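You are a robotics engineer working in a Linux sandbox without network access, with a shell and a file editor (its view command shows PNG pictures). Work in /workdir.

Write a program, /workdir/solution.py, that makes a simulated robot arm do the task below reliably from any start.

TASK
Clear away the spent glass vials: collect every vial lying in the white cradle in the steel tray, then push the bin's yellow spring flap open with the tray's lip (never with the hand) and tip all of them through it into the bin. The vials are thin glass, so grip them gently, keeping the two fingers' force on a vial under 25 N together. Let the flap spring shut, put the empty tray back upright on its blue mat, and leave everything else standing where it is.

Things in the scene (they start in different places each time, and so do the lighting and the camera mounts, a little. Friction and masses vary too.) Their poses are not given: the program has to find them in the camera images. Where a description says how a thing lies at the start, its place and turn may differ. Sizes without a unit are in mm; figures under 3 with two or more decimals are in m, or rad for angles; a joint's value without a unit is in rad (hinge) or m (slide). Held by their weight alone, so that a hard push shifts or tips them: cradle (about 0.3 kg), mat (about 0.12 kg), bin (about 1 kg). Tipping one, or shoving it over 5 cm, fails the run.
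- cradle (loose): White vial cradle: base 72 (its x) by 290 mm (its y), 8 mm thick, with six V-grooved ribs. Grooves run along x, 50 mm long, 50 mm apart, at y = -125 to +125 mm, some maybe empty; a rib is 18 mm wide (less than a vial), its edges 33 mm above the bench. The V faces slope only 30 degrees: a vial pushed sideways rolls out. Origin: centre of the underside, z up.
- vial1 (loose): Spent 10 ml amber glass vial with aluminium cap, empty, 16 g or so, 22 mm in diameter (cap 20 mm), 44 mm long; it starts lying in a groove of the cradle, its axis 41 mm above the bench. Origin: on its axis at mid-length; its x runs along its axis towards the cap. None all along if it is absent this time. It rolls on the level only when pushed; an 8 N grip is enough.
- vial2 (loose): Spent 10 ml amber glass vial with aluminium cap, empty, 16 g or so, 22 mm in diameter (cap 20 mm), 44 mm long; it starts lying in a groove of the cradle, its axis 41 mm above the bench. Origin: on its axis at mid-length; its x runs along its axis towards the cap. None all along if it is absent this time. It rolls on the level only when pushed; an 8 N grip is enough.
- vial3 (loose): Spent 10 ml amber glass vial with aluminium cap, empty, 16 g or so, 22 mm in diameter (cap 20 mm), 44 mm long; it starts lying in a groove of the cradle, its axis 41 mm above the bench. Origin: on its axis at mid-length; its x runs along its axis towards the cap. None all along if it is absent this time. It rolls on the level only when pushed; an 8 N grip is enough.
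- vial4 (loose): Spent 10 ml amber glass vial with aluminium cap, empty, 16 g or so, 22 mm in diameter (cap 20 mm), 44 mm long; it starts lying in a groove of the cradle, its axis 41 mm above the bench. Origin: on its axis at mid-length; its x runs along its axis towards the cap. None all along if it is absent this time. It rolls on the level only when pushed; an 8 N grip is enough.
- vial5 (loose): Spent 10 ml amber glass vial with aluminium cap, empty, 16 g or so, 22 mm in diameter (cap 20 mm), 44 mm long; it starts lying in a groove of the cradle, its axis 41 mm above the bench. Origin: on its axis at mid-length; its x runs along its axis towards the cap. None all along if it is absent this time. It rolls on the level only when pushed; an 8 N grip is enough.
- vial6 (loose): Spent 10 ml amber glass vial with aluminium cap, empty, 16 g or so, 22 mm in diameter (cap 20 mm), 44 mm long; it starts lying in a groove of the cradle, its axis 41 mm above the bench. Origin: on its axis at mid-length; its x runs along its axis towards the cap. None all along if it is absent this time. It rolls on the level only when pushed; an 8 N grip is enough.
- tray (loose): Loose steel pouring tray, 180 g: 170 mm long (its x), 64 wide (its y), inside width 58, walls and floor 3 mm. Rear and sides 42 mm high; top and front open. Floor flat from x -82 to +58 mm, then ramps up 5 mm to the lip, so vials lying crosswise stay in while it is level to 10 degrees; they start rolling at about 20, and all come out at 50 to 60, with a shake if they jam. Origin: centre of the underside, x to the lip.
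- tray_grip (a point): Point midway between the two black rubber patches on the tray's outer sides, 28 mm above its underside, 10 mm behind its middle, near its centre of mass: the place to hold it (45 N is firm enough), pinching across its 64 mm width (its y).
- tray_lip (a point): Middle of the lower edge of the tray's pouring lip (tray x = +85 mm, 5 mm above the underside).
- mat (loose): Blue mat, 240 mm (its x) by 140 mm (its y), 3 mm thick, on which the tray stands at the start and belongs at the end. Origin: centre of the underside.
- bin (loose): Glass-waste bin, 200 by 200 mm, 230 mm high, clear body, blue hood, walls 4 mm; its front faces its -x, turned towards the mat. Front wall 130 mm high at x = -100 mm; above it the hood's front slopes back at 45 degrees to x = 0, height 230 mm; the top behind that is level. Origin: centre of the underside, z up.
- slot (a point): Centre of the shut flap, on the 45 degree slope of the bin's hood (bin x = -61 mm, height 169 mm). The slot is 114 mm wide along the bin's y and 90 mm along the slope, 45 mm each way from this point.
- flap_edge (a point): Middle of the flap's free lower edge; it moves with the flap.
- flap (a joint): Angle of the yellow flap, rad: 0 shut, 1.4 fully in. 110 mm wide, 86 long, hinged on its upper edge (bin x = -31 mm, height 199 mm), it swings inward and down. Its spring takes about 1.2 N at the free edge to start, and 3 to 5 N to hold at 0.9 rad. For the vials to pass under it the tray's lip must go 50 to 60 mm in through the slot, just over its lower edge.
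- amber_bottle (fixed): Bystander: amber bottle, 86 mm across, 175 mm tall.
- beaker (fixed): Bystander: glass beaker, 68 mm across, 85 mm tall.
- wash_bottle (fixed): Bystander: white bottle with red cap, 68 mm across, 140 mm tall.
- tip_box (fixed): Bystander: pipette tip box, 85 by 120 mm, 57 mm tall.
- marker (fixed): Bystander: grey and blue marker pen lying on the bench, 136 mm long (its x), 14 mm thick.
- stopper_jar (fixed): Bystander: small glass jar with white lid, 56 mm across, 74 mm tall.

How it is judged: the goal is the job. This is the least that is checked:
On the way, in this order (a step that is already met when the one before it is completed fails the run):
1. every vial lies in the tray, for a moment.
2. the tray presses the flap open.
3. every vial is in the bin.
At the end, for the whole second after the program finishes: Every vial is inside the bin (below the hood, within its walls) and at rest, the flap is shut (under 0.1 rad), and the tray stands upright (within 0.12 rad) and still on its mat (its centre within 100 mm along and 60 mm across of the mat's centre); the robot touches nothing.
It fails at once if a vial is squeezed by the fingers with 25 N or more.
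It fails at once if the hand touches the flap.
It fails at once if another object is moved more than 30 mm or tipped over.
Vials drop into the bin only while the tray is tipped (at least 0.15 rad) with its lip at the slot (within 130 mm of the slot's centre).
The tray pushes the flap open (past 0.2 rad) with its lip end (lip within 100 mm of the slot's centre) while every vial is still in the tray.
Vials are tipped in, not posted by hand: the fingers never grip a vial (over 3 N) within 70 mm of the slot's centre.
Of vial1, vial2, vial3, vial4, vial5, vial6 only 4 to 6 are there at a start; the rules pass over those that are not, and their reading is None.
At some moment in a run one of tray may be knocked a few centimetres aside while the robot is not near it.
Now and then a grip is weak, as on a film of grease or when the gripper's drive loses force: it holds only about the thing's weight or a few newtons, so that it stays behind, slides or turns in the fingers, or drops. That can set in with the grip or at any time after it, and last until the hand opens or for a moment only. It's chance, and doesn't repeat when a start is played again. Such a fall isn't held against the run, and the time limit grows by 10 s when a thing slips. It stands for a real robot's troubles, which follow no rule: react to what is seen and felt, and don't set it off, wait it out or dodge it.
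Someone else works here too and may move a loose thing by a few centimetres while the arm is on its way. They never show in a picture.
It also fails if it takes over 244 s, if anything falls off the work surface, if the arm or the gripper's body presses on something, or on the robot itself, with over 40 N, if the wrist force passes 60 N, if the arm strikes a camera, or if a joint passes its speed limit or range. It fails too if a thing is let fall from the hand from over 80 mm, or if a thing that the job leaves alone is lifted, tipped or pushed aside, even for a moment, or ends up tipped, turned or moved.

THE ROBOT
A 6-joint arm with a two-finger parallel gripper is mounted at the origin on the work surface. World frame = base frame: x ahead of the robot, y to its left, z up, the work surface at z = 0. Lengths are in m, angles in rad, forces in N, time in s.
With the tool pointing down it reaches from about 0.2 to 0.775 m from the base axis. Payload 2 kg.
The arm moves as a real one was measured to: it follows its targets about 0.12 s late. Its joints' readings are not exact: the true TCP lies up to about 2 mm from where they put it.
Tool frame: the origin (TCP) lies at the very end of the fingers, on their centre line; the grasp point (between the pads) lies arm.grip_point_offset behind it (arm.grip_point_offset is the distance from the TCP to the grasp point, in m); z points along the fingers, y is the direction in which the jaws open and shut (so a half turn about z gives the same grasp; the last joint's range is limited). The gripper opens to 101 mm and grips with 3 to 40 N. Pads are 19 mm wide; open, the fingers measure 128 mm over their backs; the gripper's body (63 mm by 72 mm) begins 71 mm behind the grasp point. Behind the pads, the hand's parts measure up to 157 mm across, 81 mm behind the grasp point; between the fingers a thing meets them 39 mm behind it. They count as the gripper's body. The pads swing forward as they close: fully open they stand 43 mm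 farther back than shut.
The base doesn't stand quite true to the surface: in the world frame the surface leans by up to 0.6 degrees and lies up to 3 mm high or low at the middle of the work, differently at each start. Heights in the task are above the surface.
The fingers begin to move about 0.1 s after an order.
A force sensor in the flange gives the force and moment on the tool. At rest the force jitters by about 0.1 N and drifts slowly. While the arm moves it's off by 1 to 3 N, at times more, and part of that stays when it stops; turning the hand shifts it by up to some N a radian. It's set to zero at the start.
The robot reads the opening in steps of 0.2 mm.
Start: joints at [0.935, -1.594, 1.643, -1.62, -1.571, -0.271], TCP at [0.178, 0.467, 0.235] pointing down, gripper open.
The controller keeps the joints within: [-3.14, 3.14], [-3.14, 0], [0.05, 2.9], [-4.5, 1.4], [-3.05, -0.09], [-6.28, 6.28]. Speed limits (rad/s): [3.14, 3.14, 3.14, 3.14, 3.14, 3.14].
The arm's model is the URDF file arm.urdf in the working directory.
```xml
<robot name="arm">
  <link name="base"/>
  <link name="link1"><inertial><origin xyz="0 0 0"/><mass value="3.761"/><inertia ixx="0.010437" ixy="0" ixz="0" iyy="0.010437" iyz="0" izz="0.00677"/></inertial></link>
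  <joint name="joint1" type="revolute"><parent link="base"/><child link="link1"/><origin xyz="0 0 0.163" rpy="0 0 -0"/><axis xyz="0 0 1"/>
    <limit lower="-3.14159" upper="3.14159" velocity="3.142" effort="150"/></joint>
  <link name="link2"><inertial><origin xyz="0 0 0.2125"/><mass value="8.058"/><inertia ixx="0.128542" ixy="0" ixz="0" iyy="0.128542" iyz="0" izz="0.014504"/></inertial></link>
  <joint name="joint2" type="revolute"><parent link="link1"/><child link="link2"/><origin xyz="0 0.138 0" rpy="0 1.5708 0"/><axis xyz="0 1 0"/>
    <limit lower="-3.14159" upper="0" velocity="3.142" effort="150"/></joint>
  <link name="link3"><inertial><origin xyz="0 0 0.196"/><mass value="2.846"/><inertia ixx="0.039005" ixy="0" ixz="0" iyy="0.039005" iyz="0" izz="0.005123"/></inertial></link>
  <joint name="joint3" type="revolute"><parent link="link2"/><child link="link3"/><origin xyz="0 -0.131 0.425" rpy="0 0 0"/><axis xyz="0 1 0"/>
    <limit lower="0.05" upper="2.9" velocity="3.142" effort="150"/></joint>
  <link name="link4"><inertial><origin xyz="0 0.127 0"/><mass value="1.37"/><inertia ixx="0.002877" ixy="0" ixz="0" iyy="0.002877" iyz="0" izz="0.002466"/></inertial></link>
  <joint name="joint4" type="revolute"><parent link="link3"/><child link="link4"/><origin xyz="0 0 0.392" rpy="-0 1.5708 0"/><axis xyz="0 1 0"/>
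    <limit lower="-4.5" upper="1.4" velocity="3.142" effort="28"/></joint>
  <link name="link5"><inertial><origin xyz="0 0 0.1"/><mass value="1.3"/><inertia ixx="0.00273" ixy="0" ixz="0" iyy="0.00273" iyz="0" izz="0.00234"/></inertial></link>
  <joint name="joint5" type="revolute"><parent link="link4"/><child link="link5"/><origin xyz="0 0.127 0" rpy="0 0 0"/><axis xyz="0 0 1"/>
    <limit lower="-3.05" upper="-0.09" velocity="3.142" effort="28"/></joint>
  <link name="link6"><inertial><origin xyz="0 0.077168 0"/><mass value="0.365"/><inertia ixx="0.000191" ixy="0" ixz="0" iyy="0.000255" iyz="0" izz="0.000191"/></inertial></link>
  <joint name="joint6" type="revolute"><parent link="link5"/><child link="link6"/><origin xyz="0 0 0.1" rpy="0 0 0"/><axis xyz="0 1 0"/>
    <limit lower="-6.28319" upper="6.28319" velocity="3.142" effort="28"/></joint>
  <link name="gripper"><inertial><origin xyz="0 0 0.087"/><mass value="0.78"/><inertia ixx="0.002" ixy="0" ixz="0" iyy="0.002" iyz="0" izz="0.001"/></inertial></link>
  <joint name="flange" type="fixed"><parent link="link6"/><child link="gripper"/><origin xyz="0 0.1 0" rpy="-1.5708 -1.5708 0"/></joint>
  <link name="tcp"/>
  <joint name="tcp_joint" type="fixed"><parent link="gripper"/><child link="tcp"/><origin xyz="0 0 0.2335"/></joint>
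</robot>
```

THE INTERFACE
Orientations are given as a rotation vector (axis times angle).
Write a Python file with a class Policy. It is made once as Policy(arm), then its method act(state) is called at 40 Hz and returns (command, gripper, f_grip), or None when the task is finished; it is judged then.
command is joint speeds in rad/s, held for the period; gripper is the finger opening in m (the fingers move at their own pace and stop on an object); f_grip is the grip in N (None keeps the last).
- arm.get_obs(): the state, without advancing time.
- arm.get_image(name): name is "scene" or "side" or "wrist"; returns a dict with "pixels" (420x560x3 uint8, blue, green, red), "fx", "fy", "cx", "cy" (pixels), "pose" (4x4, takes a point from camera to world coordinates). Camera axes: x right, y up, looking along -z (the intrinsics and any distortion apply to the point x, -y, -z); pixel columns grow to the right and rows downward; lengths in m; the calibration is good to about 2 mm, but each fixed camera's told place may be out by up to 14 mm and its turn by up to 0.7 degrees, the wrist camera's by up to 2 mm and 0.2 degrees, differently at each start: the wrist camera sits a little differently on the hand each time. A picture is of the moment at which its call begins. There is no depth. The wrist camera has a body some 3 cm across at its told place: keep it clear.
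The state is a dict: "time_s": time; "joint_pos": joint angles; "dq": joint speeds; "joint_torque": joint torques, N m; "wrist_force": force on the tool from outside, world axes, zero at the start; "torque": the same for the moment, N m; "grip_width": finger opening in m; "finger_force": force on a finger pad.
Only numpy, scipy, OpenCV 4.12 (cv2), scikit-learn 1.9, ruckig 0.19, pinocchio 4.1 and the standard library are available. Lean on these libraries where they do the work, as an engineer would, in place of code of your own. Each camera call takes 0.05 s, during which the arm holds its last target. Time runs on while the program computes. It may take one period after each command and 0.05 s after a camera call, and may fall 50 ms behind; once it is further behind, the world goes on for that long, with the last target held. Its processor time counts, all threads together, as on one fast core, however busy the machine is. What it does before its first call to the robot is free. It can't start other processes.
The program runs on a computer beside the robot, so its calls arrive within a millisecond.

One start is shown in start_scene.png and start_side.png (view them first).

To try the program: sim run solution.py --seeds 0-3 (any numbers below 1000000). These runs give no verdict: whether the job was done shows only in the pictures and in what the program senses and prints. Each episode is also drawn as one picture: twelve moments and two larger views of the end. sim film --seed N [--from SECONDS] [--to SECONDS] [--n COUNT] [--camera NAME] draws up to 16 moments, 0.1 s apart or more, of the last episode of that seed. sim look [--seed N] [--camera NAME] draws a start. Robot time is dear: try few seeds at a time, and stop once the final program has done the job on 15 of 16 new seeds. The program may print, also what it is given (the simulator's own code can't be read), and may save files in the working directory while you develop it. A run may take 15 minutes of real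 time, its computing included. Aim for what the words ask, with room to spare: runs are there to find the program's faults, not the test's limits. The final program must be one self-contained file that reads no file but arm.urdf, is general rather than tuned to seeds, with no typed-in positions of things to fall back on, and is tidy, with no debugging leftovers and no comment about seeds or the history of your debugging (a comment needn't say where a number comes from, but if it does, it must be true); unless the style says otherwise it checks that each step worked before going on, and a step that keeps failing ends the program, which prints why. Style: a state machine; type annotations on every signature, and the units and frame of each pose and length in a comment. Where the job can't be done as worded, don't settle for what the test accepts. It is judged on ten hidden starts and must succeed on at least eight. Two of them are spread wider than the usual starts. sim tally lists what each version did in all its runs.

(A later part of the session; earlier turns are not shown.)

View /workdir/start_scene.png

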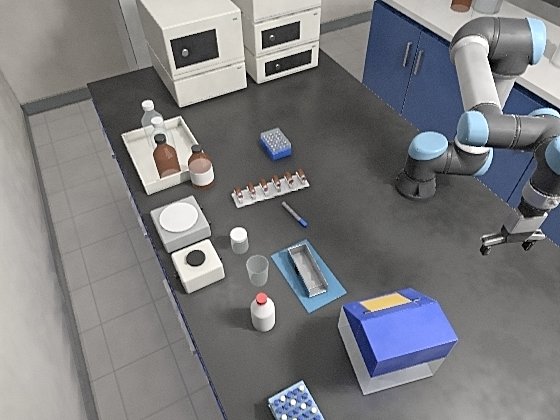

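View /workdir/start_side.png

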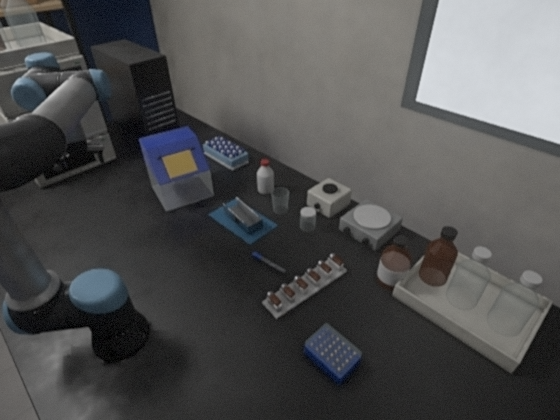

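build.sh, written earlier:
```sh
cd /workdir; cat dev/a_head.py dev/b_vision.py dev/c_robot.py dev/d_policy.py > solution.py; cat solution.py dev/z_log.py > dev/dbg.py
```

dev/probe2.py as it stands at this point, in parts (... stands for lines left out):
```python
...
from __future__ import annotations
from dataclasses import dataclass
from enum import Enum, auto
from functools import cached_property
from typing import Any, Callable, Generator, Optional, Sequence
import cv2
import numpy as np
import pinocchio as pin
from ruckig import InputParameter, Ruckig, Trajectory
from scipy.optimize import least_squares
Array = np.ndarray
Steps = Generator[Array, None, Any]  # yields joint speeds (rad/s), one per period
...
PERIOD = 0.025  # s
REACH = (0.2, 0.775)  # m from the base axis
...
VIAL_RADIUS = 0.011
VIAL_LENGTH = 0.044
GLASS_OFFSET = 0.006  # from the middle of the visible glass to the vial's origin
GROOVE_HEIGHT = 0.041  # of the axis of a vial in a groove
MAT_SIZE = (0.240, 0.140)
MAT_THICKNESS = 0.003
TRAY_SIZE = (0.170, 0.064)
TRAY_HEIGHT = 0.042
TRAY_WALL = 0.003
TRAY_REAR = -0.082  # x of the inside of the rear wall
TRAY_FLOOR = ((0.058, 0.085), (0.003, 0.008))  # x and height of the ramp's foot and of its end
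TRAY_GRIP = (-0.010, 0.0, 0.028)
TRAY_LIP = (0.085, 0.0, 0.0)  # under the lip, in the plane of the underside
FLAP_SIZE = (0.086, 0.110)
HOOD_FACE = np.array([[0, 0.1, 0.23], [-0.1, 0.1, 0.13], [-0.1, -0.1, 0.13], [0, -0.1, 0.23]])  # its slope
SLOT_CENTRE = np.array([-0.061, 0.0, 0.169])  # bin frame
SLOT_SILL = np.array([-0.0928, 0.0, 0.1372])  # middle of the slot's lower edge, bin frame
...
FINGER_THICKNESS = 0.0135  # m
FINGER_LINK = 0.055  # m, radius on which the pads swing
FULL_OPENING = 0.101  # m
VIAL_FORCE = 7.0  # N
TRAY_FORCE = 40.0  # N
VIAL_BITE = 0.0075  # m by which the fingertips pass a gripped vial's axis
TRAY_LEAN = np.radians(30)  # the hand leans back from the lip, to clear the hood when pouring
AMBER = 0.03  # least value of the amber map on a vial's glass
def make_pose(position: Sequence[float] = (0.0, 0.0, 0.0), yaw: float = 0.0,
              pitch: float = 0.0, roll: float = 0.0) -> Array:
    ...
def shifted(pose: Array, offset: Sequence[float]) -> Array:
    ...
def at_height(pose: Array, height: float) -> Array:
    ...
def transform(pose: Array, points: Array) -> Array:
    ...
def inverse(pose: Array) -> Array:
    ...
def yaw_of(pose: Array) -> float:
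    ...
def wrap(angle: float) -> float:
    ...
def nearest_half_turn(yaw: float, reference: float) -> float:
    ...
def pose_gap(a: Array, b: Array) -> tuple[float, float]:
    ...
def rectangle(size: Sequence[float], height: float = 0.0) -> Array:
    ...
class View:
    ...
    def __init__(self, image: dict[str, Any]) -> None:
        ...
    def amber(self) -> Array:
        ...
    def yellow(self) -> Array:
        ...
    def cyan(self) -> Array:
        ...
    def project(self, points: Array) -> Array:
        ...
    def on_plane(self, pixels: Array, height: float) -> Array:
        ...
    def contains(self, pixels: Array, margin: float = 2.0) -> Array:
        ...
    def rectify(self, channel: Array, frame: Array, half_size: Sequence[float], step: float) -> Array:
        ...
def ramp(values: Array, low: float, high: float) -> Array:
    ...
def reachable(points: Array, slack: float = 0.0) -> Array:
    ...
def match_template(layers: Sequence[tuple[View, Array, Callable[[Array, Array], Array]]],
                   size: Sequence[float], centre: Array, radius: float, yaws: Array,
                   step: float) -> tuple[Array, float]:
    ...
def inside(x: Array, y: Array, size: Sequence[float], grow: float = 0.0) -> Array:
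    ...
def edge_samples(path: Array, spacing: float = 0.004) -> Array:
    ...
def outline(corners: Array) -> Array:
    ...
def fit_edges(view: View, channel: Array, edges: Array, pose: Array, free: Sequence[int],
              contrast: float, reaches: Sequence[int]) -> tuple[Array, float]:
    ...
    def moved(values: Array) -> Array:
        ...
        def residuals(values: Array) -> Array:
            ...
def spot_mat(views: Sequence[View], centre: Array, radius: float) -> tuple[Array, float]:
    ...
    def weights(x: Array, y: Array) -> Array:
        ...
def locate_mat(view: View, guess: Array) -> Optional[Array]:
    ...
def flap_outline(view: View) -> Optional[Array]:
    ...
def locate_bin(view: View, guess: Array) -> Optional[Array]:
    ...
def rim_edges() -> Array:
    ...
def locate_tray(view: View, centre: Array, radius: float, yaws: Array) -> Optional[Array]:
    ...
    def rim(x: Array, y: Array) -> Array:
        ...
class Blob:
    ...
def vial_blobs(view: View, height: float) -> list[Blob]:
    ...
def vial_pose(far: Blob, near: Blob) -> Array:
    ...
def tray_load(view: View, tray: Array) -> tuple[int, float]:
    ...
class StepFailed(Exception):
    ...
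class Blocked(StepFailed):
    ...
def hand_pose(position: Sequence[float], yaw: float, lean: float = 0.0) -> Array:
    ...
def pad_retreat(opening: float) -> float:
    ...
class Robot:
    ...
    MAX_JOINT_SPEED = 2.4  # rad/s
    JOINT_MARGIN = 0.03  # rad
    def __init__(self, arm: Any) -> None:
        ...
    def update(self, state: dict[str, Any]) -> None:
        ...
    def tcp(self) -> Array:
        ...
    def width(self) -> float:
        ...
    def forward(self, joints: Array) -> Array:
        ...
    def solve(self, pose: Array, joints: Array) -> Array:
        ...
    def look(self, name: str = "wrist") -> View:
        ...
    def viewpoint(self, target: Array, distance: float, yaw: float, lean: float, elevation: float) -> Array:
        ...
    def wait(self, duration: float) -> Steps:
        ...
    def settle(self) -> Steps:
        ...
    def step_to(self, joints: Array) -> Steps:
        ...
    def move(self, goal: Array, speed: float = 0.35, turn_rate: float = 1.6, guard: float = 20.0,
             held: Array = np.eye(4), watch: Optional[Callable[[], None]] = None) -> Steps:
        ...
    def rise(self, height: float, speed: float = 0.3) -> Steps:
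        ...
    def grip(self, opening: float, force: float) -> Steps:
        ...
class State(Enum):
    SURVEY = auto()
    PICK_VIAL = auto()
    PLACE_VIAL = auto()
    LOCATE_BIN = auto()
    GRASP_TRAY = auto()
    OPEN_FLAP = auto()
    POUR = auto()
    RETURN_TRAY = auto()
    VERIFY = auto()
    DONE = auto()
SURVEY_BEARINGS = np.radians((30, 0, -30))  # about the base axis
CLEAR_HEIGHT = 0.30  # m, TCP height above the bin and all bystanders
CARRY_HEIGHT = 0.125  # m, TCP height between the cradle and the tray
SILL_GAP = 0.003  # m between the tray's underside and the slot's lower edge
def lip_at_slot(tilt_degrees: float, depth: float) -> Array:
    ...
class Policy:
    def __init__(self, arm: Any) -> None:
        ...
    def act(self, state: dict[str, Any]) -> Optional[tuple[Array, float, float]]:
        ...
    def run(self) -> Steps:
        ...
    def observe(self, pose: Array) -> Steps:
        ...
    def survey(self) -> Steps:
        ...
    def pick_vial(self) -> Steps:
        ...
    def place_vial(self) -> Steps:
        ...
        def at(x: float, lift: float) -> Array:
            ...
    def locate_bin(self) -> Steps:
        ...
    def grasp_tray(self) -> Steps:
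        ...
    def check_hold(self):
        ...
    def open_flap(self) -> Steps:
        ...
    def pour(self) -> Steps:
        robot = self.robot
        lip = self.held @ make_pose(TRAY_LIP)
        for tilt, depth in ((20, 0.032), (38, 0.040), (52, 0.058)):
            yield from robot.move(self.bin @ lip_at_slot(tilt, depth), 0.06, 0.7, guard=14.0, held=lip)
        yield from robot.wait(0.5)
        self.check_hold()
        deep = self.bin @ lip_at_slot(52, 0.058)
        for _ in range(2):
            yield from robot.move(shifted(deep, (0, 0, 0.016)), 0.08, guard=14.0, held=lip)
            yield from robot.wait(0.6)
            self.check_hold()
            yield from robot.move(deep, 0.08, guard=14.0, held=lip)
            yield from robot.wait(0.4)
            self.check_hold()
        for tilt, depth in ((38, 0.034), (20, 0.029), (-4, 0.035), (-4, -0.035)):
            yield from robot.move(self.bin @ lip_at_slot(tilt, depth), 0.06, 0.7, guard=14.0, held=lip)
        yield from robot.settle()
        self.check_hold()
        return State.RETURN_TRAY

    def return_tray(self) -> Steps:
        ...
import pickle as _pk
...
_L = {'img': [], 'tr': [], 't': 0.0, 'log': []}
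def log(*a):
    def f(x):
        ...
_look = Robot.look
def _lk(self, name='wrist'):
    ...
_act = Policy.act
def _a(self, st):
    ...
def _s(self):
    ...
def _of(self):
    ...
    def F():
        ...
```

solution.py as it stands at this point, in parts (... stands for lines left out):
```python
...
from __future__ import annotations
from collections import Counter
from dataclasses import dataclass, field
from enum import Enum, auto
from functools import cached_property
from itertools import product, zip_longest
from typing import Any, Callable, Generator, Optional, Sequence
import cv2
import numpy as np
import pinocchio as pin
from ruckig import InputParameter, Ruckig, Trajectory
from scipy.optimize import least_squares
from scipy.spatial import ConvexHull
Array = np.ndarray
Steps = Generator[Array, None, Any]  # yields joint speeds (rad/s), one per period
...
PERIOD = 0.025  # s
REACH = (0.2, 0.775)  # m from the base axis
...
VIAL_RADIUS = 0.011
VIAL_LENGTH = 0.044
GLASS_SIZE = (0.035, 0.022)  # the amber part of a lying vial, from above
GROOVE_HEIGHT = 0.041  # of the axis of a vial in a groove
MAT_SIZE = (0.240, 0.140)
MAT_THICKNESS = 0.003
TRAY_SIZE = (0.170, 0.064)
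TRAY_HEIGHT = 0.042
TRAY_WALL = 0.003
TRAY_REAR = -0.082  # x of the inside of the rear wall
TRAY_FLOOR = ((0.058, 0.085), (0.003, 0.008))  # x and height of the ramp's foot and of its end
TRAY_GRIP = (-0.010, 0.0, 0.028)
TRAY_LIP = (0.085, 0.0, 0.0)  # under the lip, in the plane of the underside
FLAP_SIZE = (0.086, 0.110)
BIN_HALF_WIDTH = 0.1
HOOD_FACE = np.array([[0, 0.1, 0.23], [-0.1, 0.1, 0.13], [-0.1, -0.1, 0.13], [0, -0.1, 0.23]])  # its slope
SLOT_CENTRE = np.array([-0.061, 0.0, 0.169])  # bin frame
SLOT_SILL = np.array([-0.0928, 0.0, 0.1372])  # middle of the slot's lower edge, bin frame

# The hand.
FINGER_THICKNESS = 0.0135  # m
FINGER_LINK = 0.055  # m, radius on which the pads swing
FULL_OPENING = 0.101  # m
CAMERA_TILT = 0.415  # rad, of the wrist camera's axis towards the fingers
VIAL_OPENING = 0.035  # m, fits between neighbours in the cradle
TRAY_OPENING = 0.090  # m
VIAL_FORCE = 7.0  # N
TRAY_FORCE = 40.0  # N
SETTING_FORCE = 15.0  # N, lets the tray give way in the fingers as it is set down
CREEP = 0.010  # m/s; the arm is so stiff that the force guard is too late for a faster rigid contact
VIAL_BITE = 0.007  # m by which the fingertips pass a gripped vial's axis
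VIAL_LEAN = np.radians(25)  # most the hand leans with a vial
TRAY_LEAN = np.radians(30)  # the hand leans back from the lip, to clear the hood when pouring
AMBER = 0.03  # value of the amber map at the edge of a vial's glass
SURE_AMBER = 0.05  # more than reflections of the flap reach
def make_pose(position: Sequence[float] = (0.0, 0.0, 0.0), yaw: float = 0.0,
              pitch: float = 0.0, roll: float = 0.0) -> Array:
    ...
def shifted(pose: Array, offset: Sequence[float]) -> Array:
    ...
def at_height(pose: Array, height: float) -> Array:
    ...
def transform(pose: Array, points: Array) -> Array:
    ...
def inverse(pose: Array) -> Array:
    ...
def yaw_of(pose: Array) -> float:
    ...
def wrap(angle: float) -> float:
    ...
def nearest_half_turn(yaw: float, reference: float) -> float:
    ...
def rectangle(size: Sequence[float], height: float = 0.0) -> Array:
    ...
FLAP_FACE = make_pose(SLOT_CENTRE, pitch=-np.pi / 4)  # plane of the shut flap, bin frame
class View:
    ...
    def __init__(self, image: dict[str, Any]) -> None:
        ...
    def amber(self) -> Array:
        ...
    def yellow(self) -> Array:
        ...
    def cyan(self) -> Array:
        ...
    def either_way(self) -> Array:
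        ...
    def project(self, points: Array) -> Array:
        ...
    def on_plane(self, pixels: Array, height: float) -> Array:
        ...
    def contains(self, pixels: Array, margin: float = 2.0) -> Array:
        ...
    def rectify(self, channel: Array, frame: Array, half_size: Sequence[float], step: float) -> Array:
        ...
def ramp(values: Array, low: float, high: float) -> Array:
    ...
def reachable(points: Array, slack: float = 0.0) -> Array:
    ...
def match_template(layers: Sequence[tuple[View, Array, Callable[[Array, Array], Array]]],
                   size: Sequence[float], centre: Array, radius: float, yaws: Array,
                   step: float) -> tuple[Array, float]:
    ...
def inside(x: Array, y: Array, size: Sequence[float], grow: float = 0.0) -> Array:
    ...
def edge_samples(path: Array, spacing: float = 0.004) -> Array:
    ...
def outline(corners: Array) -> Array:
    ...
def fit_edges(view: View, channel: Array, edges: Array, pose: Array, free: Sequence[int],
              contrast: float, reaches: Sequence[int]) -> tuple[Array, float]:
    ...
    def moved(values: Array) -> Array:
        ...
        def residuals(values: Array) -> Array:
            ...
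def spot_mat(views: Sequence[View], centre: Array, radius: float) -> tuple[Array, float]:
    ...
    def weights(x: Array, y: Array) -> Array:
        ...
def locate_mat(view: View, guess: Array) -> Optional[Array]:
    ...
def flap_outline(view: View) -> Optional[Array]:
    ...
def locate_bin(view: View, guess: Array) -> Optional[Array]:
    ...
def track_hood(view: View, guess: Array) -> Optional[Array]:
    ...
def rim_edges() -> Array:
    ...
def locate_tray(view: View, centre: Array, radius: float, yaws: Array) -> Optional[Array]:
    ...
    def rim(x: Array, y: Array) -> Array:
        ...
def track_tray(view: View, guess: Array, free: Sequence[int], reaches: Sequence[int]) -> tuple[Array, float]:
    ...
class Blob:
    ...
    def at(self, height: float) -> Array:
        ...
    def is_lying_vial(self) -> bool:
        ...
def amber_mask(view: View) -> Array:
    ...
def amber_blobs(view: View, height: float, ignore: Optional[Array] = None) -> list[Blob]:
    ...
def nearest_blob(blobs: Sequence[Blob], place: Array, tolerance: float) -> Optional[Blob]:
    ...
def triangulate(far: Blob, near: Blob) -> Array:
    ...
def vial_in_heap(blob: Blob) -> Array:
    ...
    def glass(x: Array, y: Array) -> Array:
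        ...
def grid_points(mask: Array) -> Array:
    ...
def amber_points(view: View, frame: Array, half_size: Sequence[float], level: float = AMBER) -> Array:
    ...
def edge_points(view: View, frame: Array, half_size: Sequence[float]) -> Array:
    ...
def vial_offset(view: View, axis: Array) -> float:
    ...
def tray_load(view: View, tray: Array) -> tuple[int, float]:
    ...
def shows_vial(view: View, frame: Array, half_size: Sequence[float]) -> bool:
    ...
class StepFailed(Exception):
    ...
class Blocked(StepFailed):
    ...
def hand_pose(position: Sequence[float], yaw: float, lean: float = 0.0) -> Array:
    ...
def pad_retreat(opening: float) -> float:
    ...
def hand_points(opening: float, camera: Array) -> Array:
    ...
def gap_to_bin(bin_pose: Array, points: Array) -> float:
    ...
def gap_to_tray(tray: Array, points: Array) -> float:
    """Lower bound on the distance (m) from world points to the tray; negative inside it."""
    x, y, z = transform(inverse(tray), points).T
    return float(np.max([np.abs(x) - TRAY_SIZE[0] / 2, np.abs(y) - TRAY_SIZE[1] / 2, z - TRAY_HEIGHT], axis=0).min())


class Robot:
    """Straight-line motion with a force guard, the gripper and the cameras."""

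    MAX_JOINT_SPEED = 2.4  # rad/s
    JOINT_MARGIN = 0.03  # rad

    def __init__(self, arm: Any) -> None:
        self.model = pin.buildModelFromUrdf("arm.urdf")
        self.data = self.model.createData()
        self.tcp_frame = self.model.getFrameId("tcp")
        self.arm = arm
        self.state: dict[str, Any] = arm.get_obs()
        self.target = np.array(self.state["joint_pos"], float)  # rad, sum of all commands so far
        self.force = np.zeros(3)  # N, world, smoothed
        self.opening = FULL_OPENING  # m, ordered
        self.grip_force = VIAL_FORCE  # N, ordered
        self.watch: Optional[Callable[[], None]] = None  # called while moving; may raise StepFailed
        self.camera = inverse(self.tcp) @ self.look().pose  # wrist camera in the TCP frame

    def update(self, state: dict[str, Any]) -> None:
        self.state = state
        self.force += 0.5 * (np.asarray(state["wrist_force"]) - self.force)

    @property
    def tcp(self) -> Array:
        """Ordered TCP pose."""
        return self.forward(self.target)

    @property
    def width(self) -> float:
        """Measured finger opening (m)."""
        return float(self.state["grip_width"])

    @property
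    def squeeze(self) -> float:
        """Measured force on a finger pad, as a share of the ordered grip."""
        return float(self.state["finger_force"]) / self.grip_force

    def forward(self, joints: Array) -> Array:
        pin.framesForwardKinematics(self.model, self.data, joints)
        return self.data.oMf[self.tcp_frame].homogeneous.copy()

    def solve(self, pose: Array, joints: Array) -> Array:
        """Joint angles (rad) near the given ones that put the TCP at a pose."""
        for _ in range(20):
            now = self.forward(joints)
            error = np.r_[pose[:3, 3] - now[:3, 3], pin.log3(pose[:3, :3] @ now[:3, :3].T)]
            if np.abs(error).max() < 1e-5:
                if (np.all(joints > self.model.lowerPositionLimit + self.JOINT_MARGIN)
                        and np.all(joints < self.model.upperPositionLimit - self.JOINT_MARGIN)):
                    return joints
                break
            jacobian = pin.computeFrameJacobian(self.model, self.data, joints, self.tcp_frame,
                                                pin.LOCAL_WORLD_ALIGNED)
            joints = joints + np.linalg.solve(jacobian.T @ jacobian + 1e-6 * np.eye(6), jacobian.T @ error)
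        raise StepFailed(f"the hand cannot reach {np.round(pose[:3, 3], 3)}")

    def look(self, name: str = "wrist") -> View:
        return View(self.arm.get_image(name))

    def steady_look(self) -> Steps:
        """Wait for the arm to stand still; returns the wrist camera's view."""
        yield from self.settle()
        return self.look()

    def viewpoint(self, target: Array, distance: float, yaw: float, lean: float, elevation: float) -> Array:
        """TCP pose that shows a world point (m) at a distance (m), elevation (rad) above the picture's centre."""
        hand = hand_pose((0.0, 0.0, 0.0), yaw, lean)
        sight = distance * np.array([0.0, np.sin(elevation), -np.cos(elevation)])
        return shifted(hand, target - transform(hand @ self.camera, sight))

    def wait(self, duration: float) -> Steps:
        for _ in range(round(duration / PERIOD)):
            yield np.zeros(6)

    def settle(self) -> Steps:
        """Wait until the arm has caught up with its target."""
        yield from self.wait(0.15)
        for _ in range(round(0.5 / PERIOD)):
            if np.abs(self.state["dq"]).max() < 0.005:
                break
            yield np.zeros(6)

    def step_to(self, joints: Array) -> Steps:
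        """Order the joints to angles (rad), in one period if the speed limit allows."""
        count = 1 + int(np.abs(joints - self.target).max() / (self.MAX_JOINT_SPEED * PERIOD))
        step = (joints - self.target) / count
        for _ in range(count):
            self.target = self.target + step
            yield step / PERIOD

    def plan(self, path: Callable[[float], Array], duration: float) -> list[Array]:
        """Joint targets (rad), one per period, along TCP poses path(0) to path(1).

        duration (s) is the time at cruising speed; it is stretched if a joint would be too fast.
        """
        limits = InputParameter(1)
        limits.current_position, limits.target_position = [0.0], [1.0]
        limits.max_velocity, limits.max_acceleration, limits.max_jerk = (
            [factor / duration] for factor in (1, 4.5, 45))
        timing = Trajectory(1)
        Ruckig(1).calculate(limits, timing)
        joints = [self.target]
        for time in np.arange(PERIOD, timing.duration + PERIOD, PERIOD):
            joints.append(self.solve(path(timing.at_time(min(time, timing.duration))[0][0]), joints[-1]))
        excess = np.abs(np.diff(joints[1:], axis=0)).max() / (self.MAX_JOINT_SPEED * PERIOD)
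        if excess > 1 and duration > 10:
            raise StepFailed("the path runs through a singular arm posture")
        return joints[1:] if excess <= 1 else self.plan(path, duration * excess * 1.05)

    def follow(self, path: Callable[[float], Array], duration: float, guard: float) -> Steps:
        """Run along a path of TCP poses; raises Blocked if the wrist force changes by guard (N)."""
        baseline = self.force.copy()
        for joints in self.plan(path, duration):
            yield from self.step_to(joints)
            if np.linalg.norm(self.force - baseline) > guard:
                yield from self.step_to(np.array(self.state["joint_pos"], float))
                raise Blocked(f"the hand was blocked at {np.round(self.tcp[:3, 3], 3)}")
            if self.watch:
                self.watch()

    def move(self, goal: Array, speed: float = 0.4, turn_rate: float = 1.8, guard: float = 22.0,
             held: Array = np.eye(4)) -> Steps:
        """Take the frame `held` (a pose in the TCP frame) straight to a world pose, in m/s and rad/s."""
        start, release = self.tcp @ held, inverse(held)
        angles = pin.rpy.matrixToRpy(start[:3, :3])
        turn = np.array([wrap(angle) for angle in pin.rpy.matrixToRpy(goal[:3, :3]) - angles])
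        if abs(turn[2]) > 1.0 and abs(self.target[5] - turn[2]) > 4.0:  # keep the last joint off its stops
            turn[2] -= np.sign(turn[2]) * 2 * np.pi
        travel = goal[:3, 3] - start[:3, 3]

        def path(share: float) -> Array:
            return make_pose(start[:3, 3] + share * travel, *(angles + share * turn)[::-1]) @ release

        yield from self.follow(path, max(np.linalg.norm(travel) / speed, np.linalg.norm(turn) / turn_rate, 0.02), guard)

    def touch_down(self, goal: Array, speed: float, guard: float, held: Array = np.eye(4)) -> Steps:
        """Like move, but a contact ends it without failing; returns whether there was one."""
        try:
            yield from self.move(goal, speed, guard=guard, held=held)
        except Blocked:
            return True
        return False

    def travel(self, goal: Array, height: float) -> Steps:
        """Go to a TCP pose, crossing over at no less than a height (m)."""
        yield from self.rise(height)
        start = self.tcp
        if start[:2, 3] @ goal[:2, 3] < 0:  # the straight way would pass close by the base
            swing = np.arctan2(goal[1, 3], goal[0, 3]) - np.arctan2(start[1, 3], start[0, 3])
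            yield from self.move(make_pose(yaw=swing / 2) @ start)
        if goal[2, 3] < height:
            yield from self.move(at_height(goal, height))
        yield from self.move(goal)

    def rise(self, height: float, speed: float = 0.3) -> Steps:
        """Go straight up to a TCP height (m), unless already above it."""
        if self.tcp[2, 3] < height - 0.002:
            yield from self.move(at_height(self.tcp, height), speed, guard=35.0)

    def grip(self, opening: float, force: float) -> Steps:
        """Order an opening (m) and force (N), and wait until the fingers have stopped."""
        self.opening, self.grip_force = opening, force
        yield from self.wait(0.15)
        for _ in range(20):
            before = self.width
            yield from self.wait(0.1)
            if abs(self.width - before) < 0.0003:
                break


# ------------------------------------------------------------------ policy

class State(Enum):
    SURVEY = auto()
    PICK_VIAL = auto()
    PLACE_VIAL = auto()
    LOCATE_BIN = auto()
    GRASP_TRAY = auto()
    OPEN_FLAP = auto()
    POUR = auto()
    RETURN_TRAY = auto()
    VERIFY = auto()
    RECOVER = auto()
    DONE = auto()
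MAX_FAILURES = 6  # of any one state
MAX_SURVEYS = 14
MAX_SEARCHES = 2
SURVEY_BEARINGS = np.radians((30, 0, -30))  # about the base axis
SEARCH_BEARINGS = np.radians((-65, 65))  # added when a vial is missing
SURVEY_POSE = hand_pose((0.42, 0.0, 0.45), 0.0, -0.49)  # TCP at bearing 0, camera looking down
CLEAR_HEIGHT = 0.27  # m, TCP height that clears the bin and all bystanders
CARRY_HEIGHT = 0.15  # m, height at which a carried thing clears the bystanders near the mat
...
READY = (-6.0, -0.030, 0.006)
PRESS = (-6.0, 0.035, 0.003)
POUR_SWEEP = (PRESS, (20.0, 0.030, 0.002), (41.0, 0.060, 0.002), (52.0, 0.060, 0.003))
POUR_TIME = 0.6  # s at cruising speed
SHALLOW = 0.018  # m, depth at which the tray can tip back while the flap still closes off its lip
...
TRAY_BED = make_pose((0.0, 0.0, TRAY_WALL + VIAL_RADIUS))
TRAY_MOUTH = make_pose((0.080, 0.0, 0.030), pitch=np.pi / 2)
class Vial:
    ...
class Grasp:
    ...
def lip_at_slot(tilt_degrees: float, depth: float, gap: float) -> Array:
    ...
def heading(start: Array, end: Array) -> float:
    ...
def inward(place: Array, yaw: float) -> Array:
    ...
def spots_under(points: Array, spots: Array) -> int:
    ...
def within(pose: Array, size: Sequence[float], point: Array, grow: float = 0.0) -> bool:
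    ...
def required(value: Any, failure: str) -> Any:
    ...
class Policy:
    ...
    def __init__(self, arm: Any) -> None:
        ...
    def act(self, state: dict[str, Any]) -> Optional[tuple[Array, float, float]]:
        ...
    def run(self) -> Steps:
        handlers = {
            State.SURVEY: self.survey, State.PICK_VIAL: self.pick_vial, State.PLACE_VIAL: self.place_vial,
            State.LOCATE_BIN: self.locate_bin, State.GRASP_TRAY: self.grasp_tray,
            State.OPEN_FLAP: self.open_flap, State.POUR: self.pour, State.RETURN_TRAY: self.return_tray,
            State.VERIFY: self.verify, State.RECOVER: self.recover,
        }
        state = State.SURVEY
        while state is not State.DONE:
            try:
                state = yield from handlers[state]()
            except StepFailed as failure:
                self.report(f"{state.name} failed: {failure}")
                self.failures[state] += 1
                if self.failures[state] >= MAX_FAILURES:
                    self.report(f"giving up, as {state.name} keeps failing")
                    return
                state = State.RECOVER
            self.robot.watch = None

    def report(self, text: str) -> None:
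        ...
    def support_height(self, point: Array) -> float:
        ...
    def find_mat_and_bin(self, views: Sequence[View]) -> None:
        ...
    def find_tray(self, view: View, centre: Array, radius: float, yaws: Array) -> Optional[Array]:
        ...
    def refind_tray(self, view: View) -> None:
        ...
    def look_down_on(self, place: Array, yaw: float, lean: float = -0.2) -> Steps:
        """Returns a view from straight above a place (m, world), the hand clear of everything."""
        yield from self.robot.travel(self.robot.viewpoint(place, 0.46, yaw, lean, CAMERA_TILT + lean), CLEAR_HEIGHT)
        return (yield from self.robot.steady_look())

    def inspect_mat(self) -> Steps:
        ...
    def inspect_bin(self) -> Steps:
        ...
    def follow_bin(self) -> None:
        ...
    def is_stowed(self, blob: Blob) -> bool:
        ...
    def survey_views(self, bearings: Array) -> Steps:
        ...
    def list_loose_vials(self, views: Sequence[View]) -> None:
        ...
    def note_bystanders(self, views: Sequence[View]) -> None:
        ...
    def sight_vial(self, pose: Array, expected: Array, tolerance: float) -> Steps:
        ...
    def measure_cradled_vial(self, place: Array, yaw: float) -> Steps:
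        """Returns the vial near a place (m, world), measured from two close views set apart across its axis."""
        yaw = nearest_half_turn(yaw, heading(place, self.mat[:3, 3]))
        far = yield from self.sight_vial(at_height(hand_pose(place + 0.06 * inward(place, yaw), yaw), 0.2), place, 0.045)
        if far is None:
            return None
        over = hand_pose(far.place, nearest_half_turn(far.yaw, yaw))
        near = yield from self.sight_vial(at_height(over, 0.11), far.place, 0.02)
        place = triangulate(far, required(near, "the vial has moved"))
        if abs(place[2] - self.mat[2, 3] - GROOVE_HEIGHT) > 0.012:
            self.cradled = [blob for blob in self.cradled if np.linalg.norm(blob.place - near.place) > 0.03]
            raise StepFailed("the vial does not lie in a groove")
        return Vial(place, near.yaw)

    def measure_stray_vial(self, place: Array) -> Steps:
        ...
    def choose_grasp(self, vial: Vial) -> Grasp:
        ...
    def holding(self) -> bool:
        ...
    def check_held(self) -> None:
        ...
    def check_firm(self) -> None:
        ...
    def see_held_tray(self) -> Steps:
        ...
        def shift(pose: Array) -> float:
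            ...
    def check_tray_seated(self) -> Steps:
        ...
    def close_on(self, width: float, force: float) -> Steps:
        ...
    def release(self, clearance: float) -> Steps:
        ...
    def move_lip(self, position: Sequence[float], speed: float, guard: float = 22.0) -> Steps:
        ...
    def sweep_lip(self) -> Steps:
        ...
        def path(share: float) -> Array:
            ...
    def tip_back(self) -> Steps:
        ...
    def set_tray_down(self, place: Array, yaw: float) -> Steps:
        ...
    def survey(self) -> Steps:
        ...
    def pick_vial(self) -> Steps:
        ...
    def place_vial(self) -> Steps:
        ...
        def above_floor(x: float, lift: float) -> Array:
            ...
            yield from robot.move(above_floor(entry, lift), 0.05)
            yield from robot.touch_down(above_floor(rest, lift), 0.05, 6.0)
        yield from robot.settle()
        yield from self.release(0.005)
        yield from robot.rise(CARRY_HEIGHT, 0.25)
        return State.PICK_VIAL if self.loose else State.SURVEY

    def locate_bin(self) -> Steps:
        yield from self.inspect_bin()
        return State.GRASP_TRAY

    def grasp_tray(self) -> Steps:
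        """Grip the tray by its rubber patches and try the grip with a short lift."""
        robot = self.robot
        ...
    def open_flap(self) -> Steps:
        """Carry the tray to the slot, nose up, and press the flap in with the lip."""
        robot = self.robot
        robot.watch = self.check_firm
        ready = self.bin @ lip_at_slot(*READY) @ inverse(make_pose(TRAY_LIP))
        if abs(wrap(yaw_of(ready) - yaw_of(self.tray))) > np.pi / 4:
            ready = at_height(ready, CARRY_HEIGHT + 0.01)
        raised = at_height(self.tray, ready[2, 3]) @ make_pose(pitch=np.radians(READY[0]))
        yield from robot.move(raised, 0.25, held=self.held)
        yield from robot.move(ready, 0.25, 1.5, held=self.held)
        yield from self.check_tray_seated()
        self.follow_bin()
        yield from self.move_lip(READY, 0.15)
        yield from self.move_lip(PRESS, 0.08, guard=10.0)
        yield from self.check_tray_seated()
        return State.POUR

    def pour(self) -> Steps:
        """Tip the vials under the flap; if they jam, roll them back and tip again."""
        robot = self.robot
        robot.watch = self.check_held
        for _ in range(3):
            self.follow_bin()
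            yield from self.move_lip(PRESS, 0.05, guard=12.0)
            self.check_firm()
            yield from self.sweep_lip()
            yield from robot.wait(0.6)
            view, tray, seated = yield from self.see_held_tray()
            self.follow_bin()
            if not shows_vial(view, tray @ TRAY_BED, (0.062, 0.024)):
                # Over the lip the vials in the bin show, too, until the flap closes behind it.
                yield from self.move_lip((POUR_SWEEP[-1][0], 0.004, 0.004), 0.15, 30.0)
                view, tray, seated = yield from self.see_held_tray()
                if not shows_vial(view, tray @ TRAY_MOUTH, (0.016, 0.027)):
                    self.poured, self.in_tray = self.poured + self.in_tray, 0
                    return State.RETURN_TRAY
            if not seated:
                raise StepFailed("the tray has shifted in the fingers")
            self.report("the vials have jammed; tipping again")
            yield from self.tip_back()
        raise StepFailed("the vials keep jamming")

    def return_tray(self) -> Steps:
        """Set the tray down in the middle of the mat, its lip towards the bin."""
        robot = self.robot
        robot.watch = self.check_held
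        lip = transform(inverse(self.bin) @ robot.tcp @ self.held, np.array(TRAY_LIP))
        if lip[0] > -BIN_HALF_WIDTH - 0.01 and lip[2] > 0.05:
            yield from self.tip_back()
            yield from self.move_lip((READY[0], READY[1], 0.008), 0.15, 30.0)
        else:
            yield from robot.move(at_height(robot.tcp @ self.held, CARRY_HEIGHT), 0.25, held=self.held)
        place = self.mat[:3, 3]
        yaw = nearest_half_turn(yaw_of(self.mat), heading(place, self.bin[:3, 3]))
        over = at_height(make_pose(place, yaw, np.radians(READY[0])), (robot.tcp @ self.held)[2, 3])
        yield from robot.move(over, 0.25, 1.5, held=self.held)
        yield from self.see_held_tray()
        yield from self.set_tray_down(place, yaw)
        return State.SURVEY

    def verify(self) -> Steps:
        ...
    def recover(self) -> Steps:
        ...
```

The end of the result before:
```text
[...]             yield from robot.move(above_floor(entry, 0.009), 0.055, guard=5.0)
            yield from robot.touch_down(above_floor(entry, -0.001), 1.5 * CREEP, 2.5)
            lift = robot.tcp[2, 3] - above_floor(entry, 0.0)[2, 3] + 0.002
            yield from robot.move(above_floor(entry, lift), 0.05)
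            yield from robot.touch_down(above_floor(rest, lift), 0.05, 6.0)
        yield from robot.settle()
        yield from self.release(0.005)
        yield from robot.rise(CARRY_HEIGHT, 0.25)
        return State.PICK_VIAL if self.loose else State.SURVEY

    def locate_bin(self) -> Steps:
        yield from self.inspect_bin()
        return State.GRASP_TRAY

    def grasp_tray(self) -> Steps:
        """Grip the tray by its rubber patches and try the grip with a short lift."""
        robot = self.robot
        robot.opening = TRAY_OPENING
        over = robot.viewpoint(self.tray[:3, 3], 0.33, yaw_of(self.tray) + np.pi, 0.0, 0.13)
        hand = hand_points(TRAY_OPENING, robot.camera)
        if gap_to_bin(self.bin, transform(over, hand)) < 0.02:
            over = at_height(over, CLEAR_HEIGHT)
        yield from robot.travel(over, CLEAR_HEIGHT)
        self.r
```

```bash
cd /workdir && python3 - <<'E'
exec(open('dev/ed.py').read())
sub(D,'''        yield from self.move_lip(PRESS, 0.08, guard=10.0)
        yield from self.check_tray_seated()
        return State.POUR
''','''        for _ in range(2):
            yield from self.move_lip(PRESS, 0.08, guard=10.0)
            yield from self.check_tray_seated()
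            self.follow_bin()
            lip = transform(robot.tcp @ self.held, np.array(TRAY_LIP))
            if np.linalg.norm(lip - (self.bin @ lip_at_slot(*PRESS))[:3, 3]) < 0.008:
                return State.POUR
        raise StepFailed("the bin gives way instead of the flap")
''')
sub(D,'''        for _ in range(3):
            self.follow_bin()
            yield from self.move_lip(PRESS, 0.05, guard=12.0)
''','''        for _ in range(3):
            yield from self.move_lip(PRESS, 0.05, guard=12.0)
''')
sub(D,'''            yield from self.tip_back()
        raise StepFailed("the vials keep jamming")''','''            yield from self.tip_back()
            self.follow_bin()
        raise StepFailed("the vials keep jamming")''')
sub(A,"CAMERA_TILT = 0.415  # rad, of the wrist camera's axis towards the fingers\n","")
sub(D,"        yield from self.robot.travel(self.robot.viewpoint(place, 0.46, yaw, lean, CAMERA_TILT + lean), CLEAR_HEIGHT)\n",
"        tilt = np.arccos(-self.robot.camera[2, 2])  # rad, of the camera's axis towards the fingers\n        yield from self.robot.travel(self.robot.viewpoint(place, 0.46, yaw, lean, tilt + lean), CLEAR_HEIGHT)\n")
sub(D,'"""Returns a view from straight above a place (m, world), the hand clear of everything."""','"""Returns a view from straight above a place (m, world), the hand high up, at a yaw and lean (rad)."""')
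sub(D,'''        far = yield from self.sight_vial(at_height(hand_pose(place + 0.06 * inward(place, yaw), yaw), 0.2), place, 0.045)
''','''        aside = hand_pose(place + 0.06 * inward(place, yaw), yaw)
        far = yield from self.sight_vial(at_height(aside, 0.2), place, 0.045)
''')
sub(D,"    def locate_bin(self) -> Steps:\n",'    def measure_bin(self) -> Steps:\n        """Find the slot exactly, before the tray is in the camera\'s way."""\n')
s=open(D).read().replace("LOCATE_BIN","MEASURE_BIN").replace("self.locate_bin","self.measure_bin"); open(D,'w').write(s)
E
sh dev/build.sh; python3 - <<'E'
import pickle,glob,numpy as np
for f in sorted(glob.glob('/workdir/data/r_????[a-z].pkl')):
    tr=pickle.load(open(f,'rb'))['tr']
    w=np.array([s['grip_width'] for s in tr]); F=np.array([s['finger_force'] for s in tr]); t=np.array([s['time_s'] for s in tr]); z=np.array([s['tcp'][2,3] for s in tr])
    m=w<.05
    if m.any():
        i=np.argmax(F*m); h=m&(F>5)
        print(f[-9:-4],'max %.1f at %.1f z=%.3f'%(F[i],t[i],z[i]),'median %.1f'%np.median(F[h]) if h.any() else '')
E
```

```text
2367a max 9.7 at 39.5 z=0.005 median 8.4
2381a max 10.3 at 84.8 z=0.012 median 8.5
2391a max 9.6 at 16.0 z=0.008 median 8.5
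2391b max 9.7 at 34.7 z=-0.000 median 9.1
2399a max 9.5 at 15.6 z=0.008 median 8.2
2399b max 9.6 at 42.2 z=0.009 median 8.3
2399c max 25.6 at 5.0 z=-0.004 median 9.2
2399d max 9.5 at 33.1 z=0.009 median 8.3
2418a max 10.6 at 69.5 z=0.006 median 8.4
2427a max 9.5 at 41.0 z=0.008 median 8.5
2427b max 9.4 at 31.5 z=0.009 median 8.4
2435a max 9.6 at 42.8 z=0.012 median 8.5
2454a max 9.6 at 39.5 z=0.009 median 8.4
2469a max 9.8 at 89.2 z=0.013 median 8.7
2509a max 10.7 at 49.9 z=0.016 median 8.5
2539a max 9.7 at 52.3 z=0.009 median 8.6
2539b max 9.6 at 15.2 z=0.011 median 8.2
2547a max 9.4 at 27.4 z=0.013 median 8.2
2547b max 8.8 at 30.9 z=0.012 median 5.3
2556a max 10.5 at 47.9 z=0.017 median 8.7
2556b max 9.6 at 50.9 z=0.010 median 8.5
2556c max 9.5 at 31.7 z=0.010 median 8.9
2561a max 9.6 at 49.6 z=0.007 median 8.4
2561b max 9.8 at 28.8 z=0.008 median 8.8
2620a max 10.4 at 60.8 z=0.014 median 8.2
```

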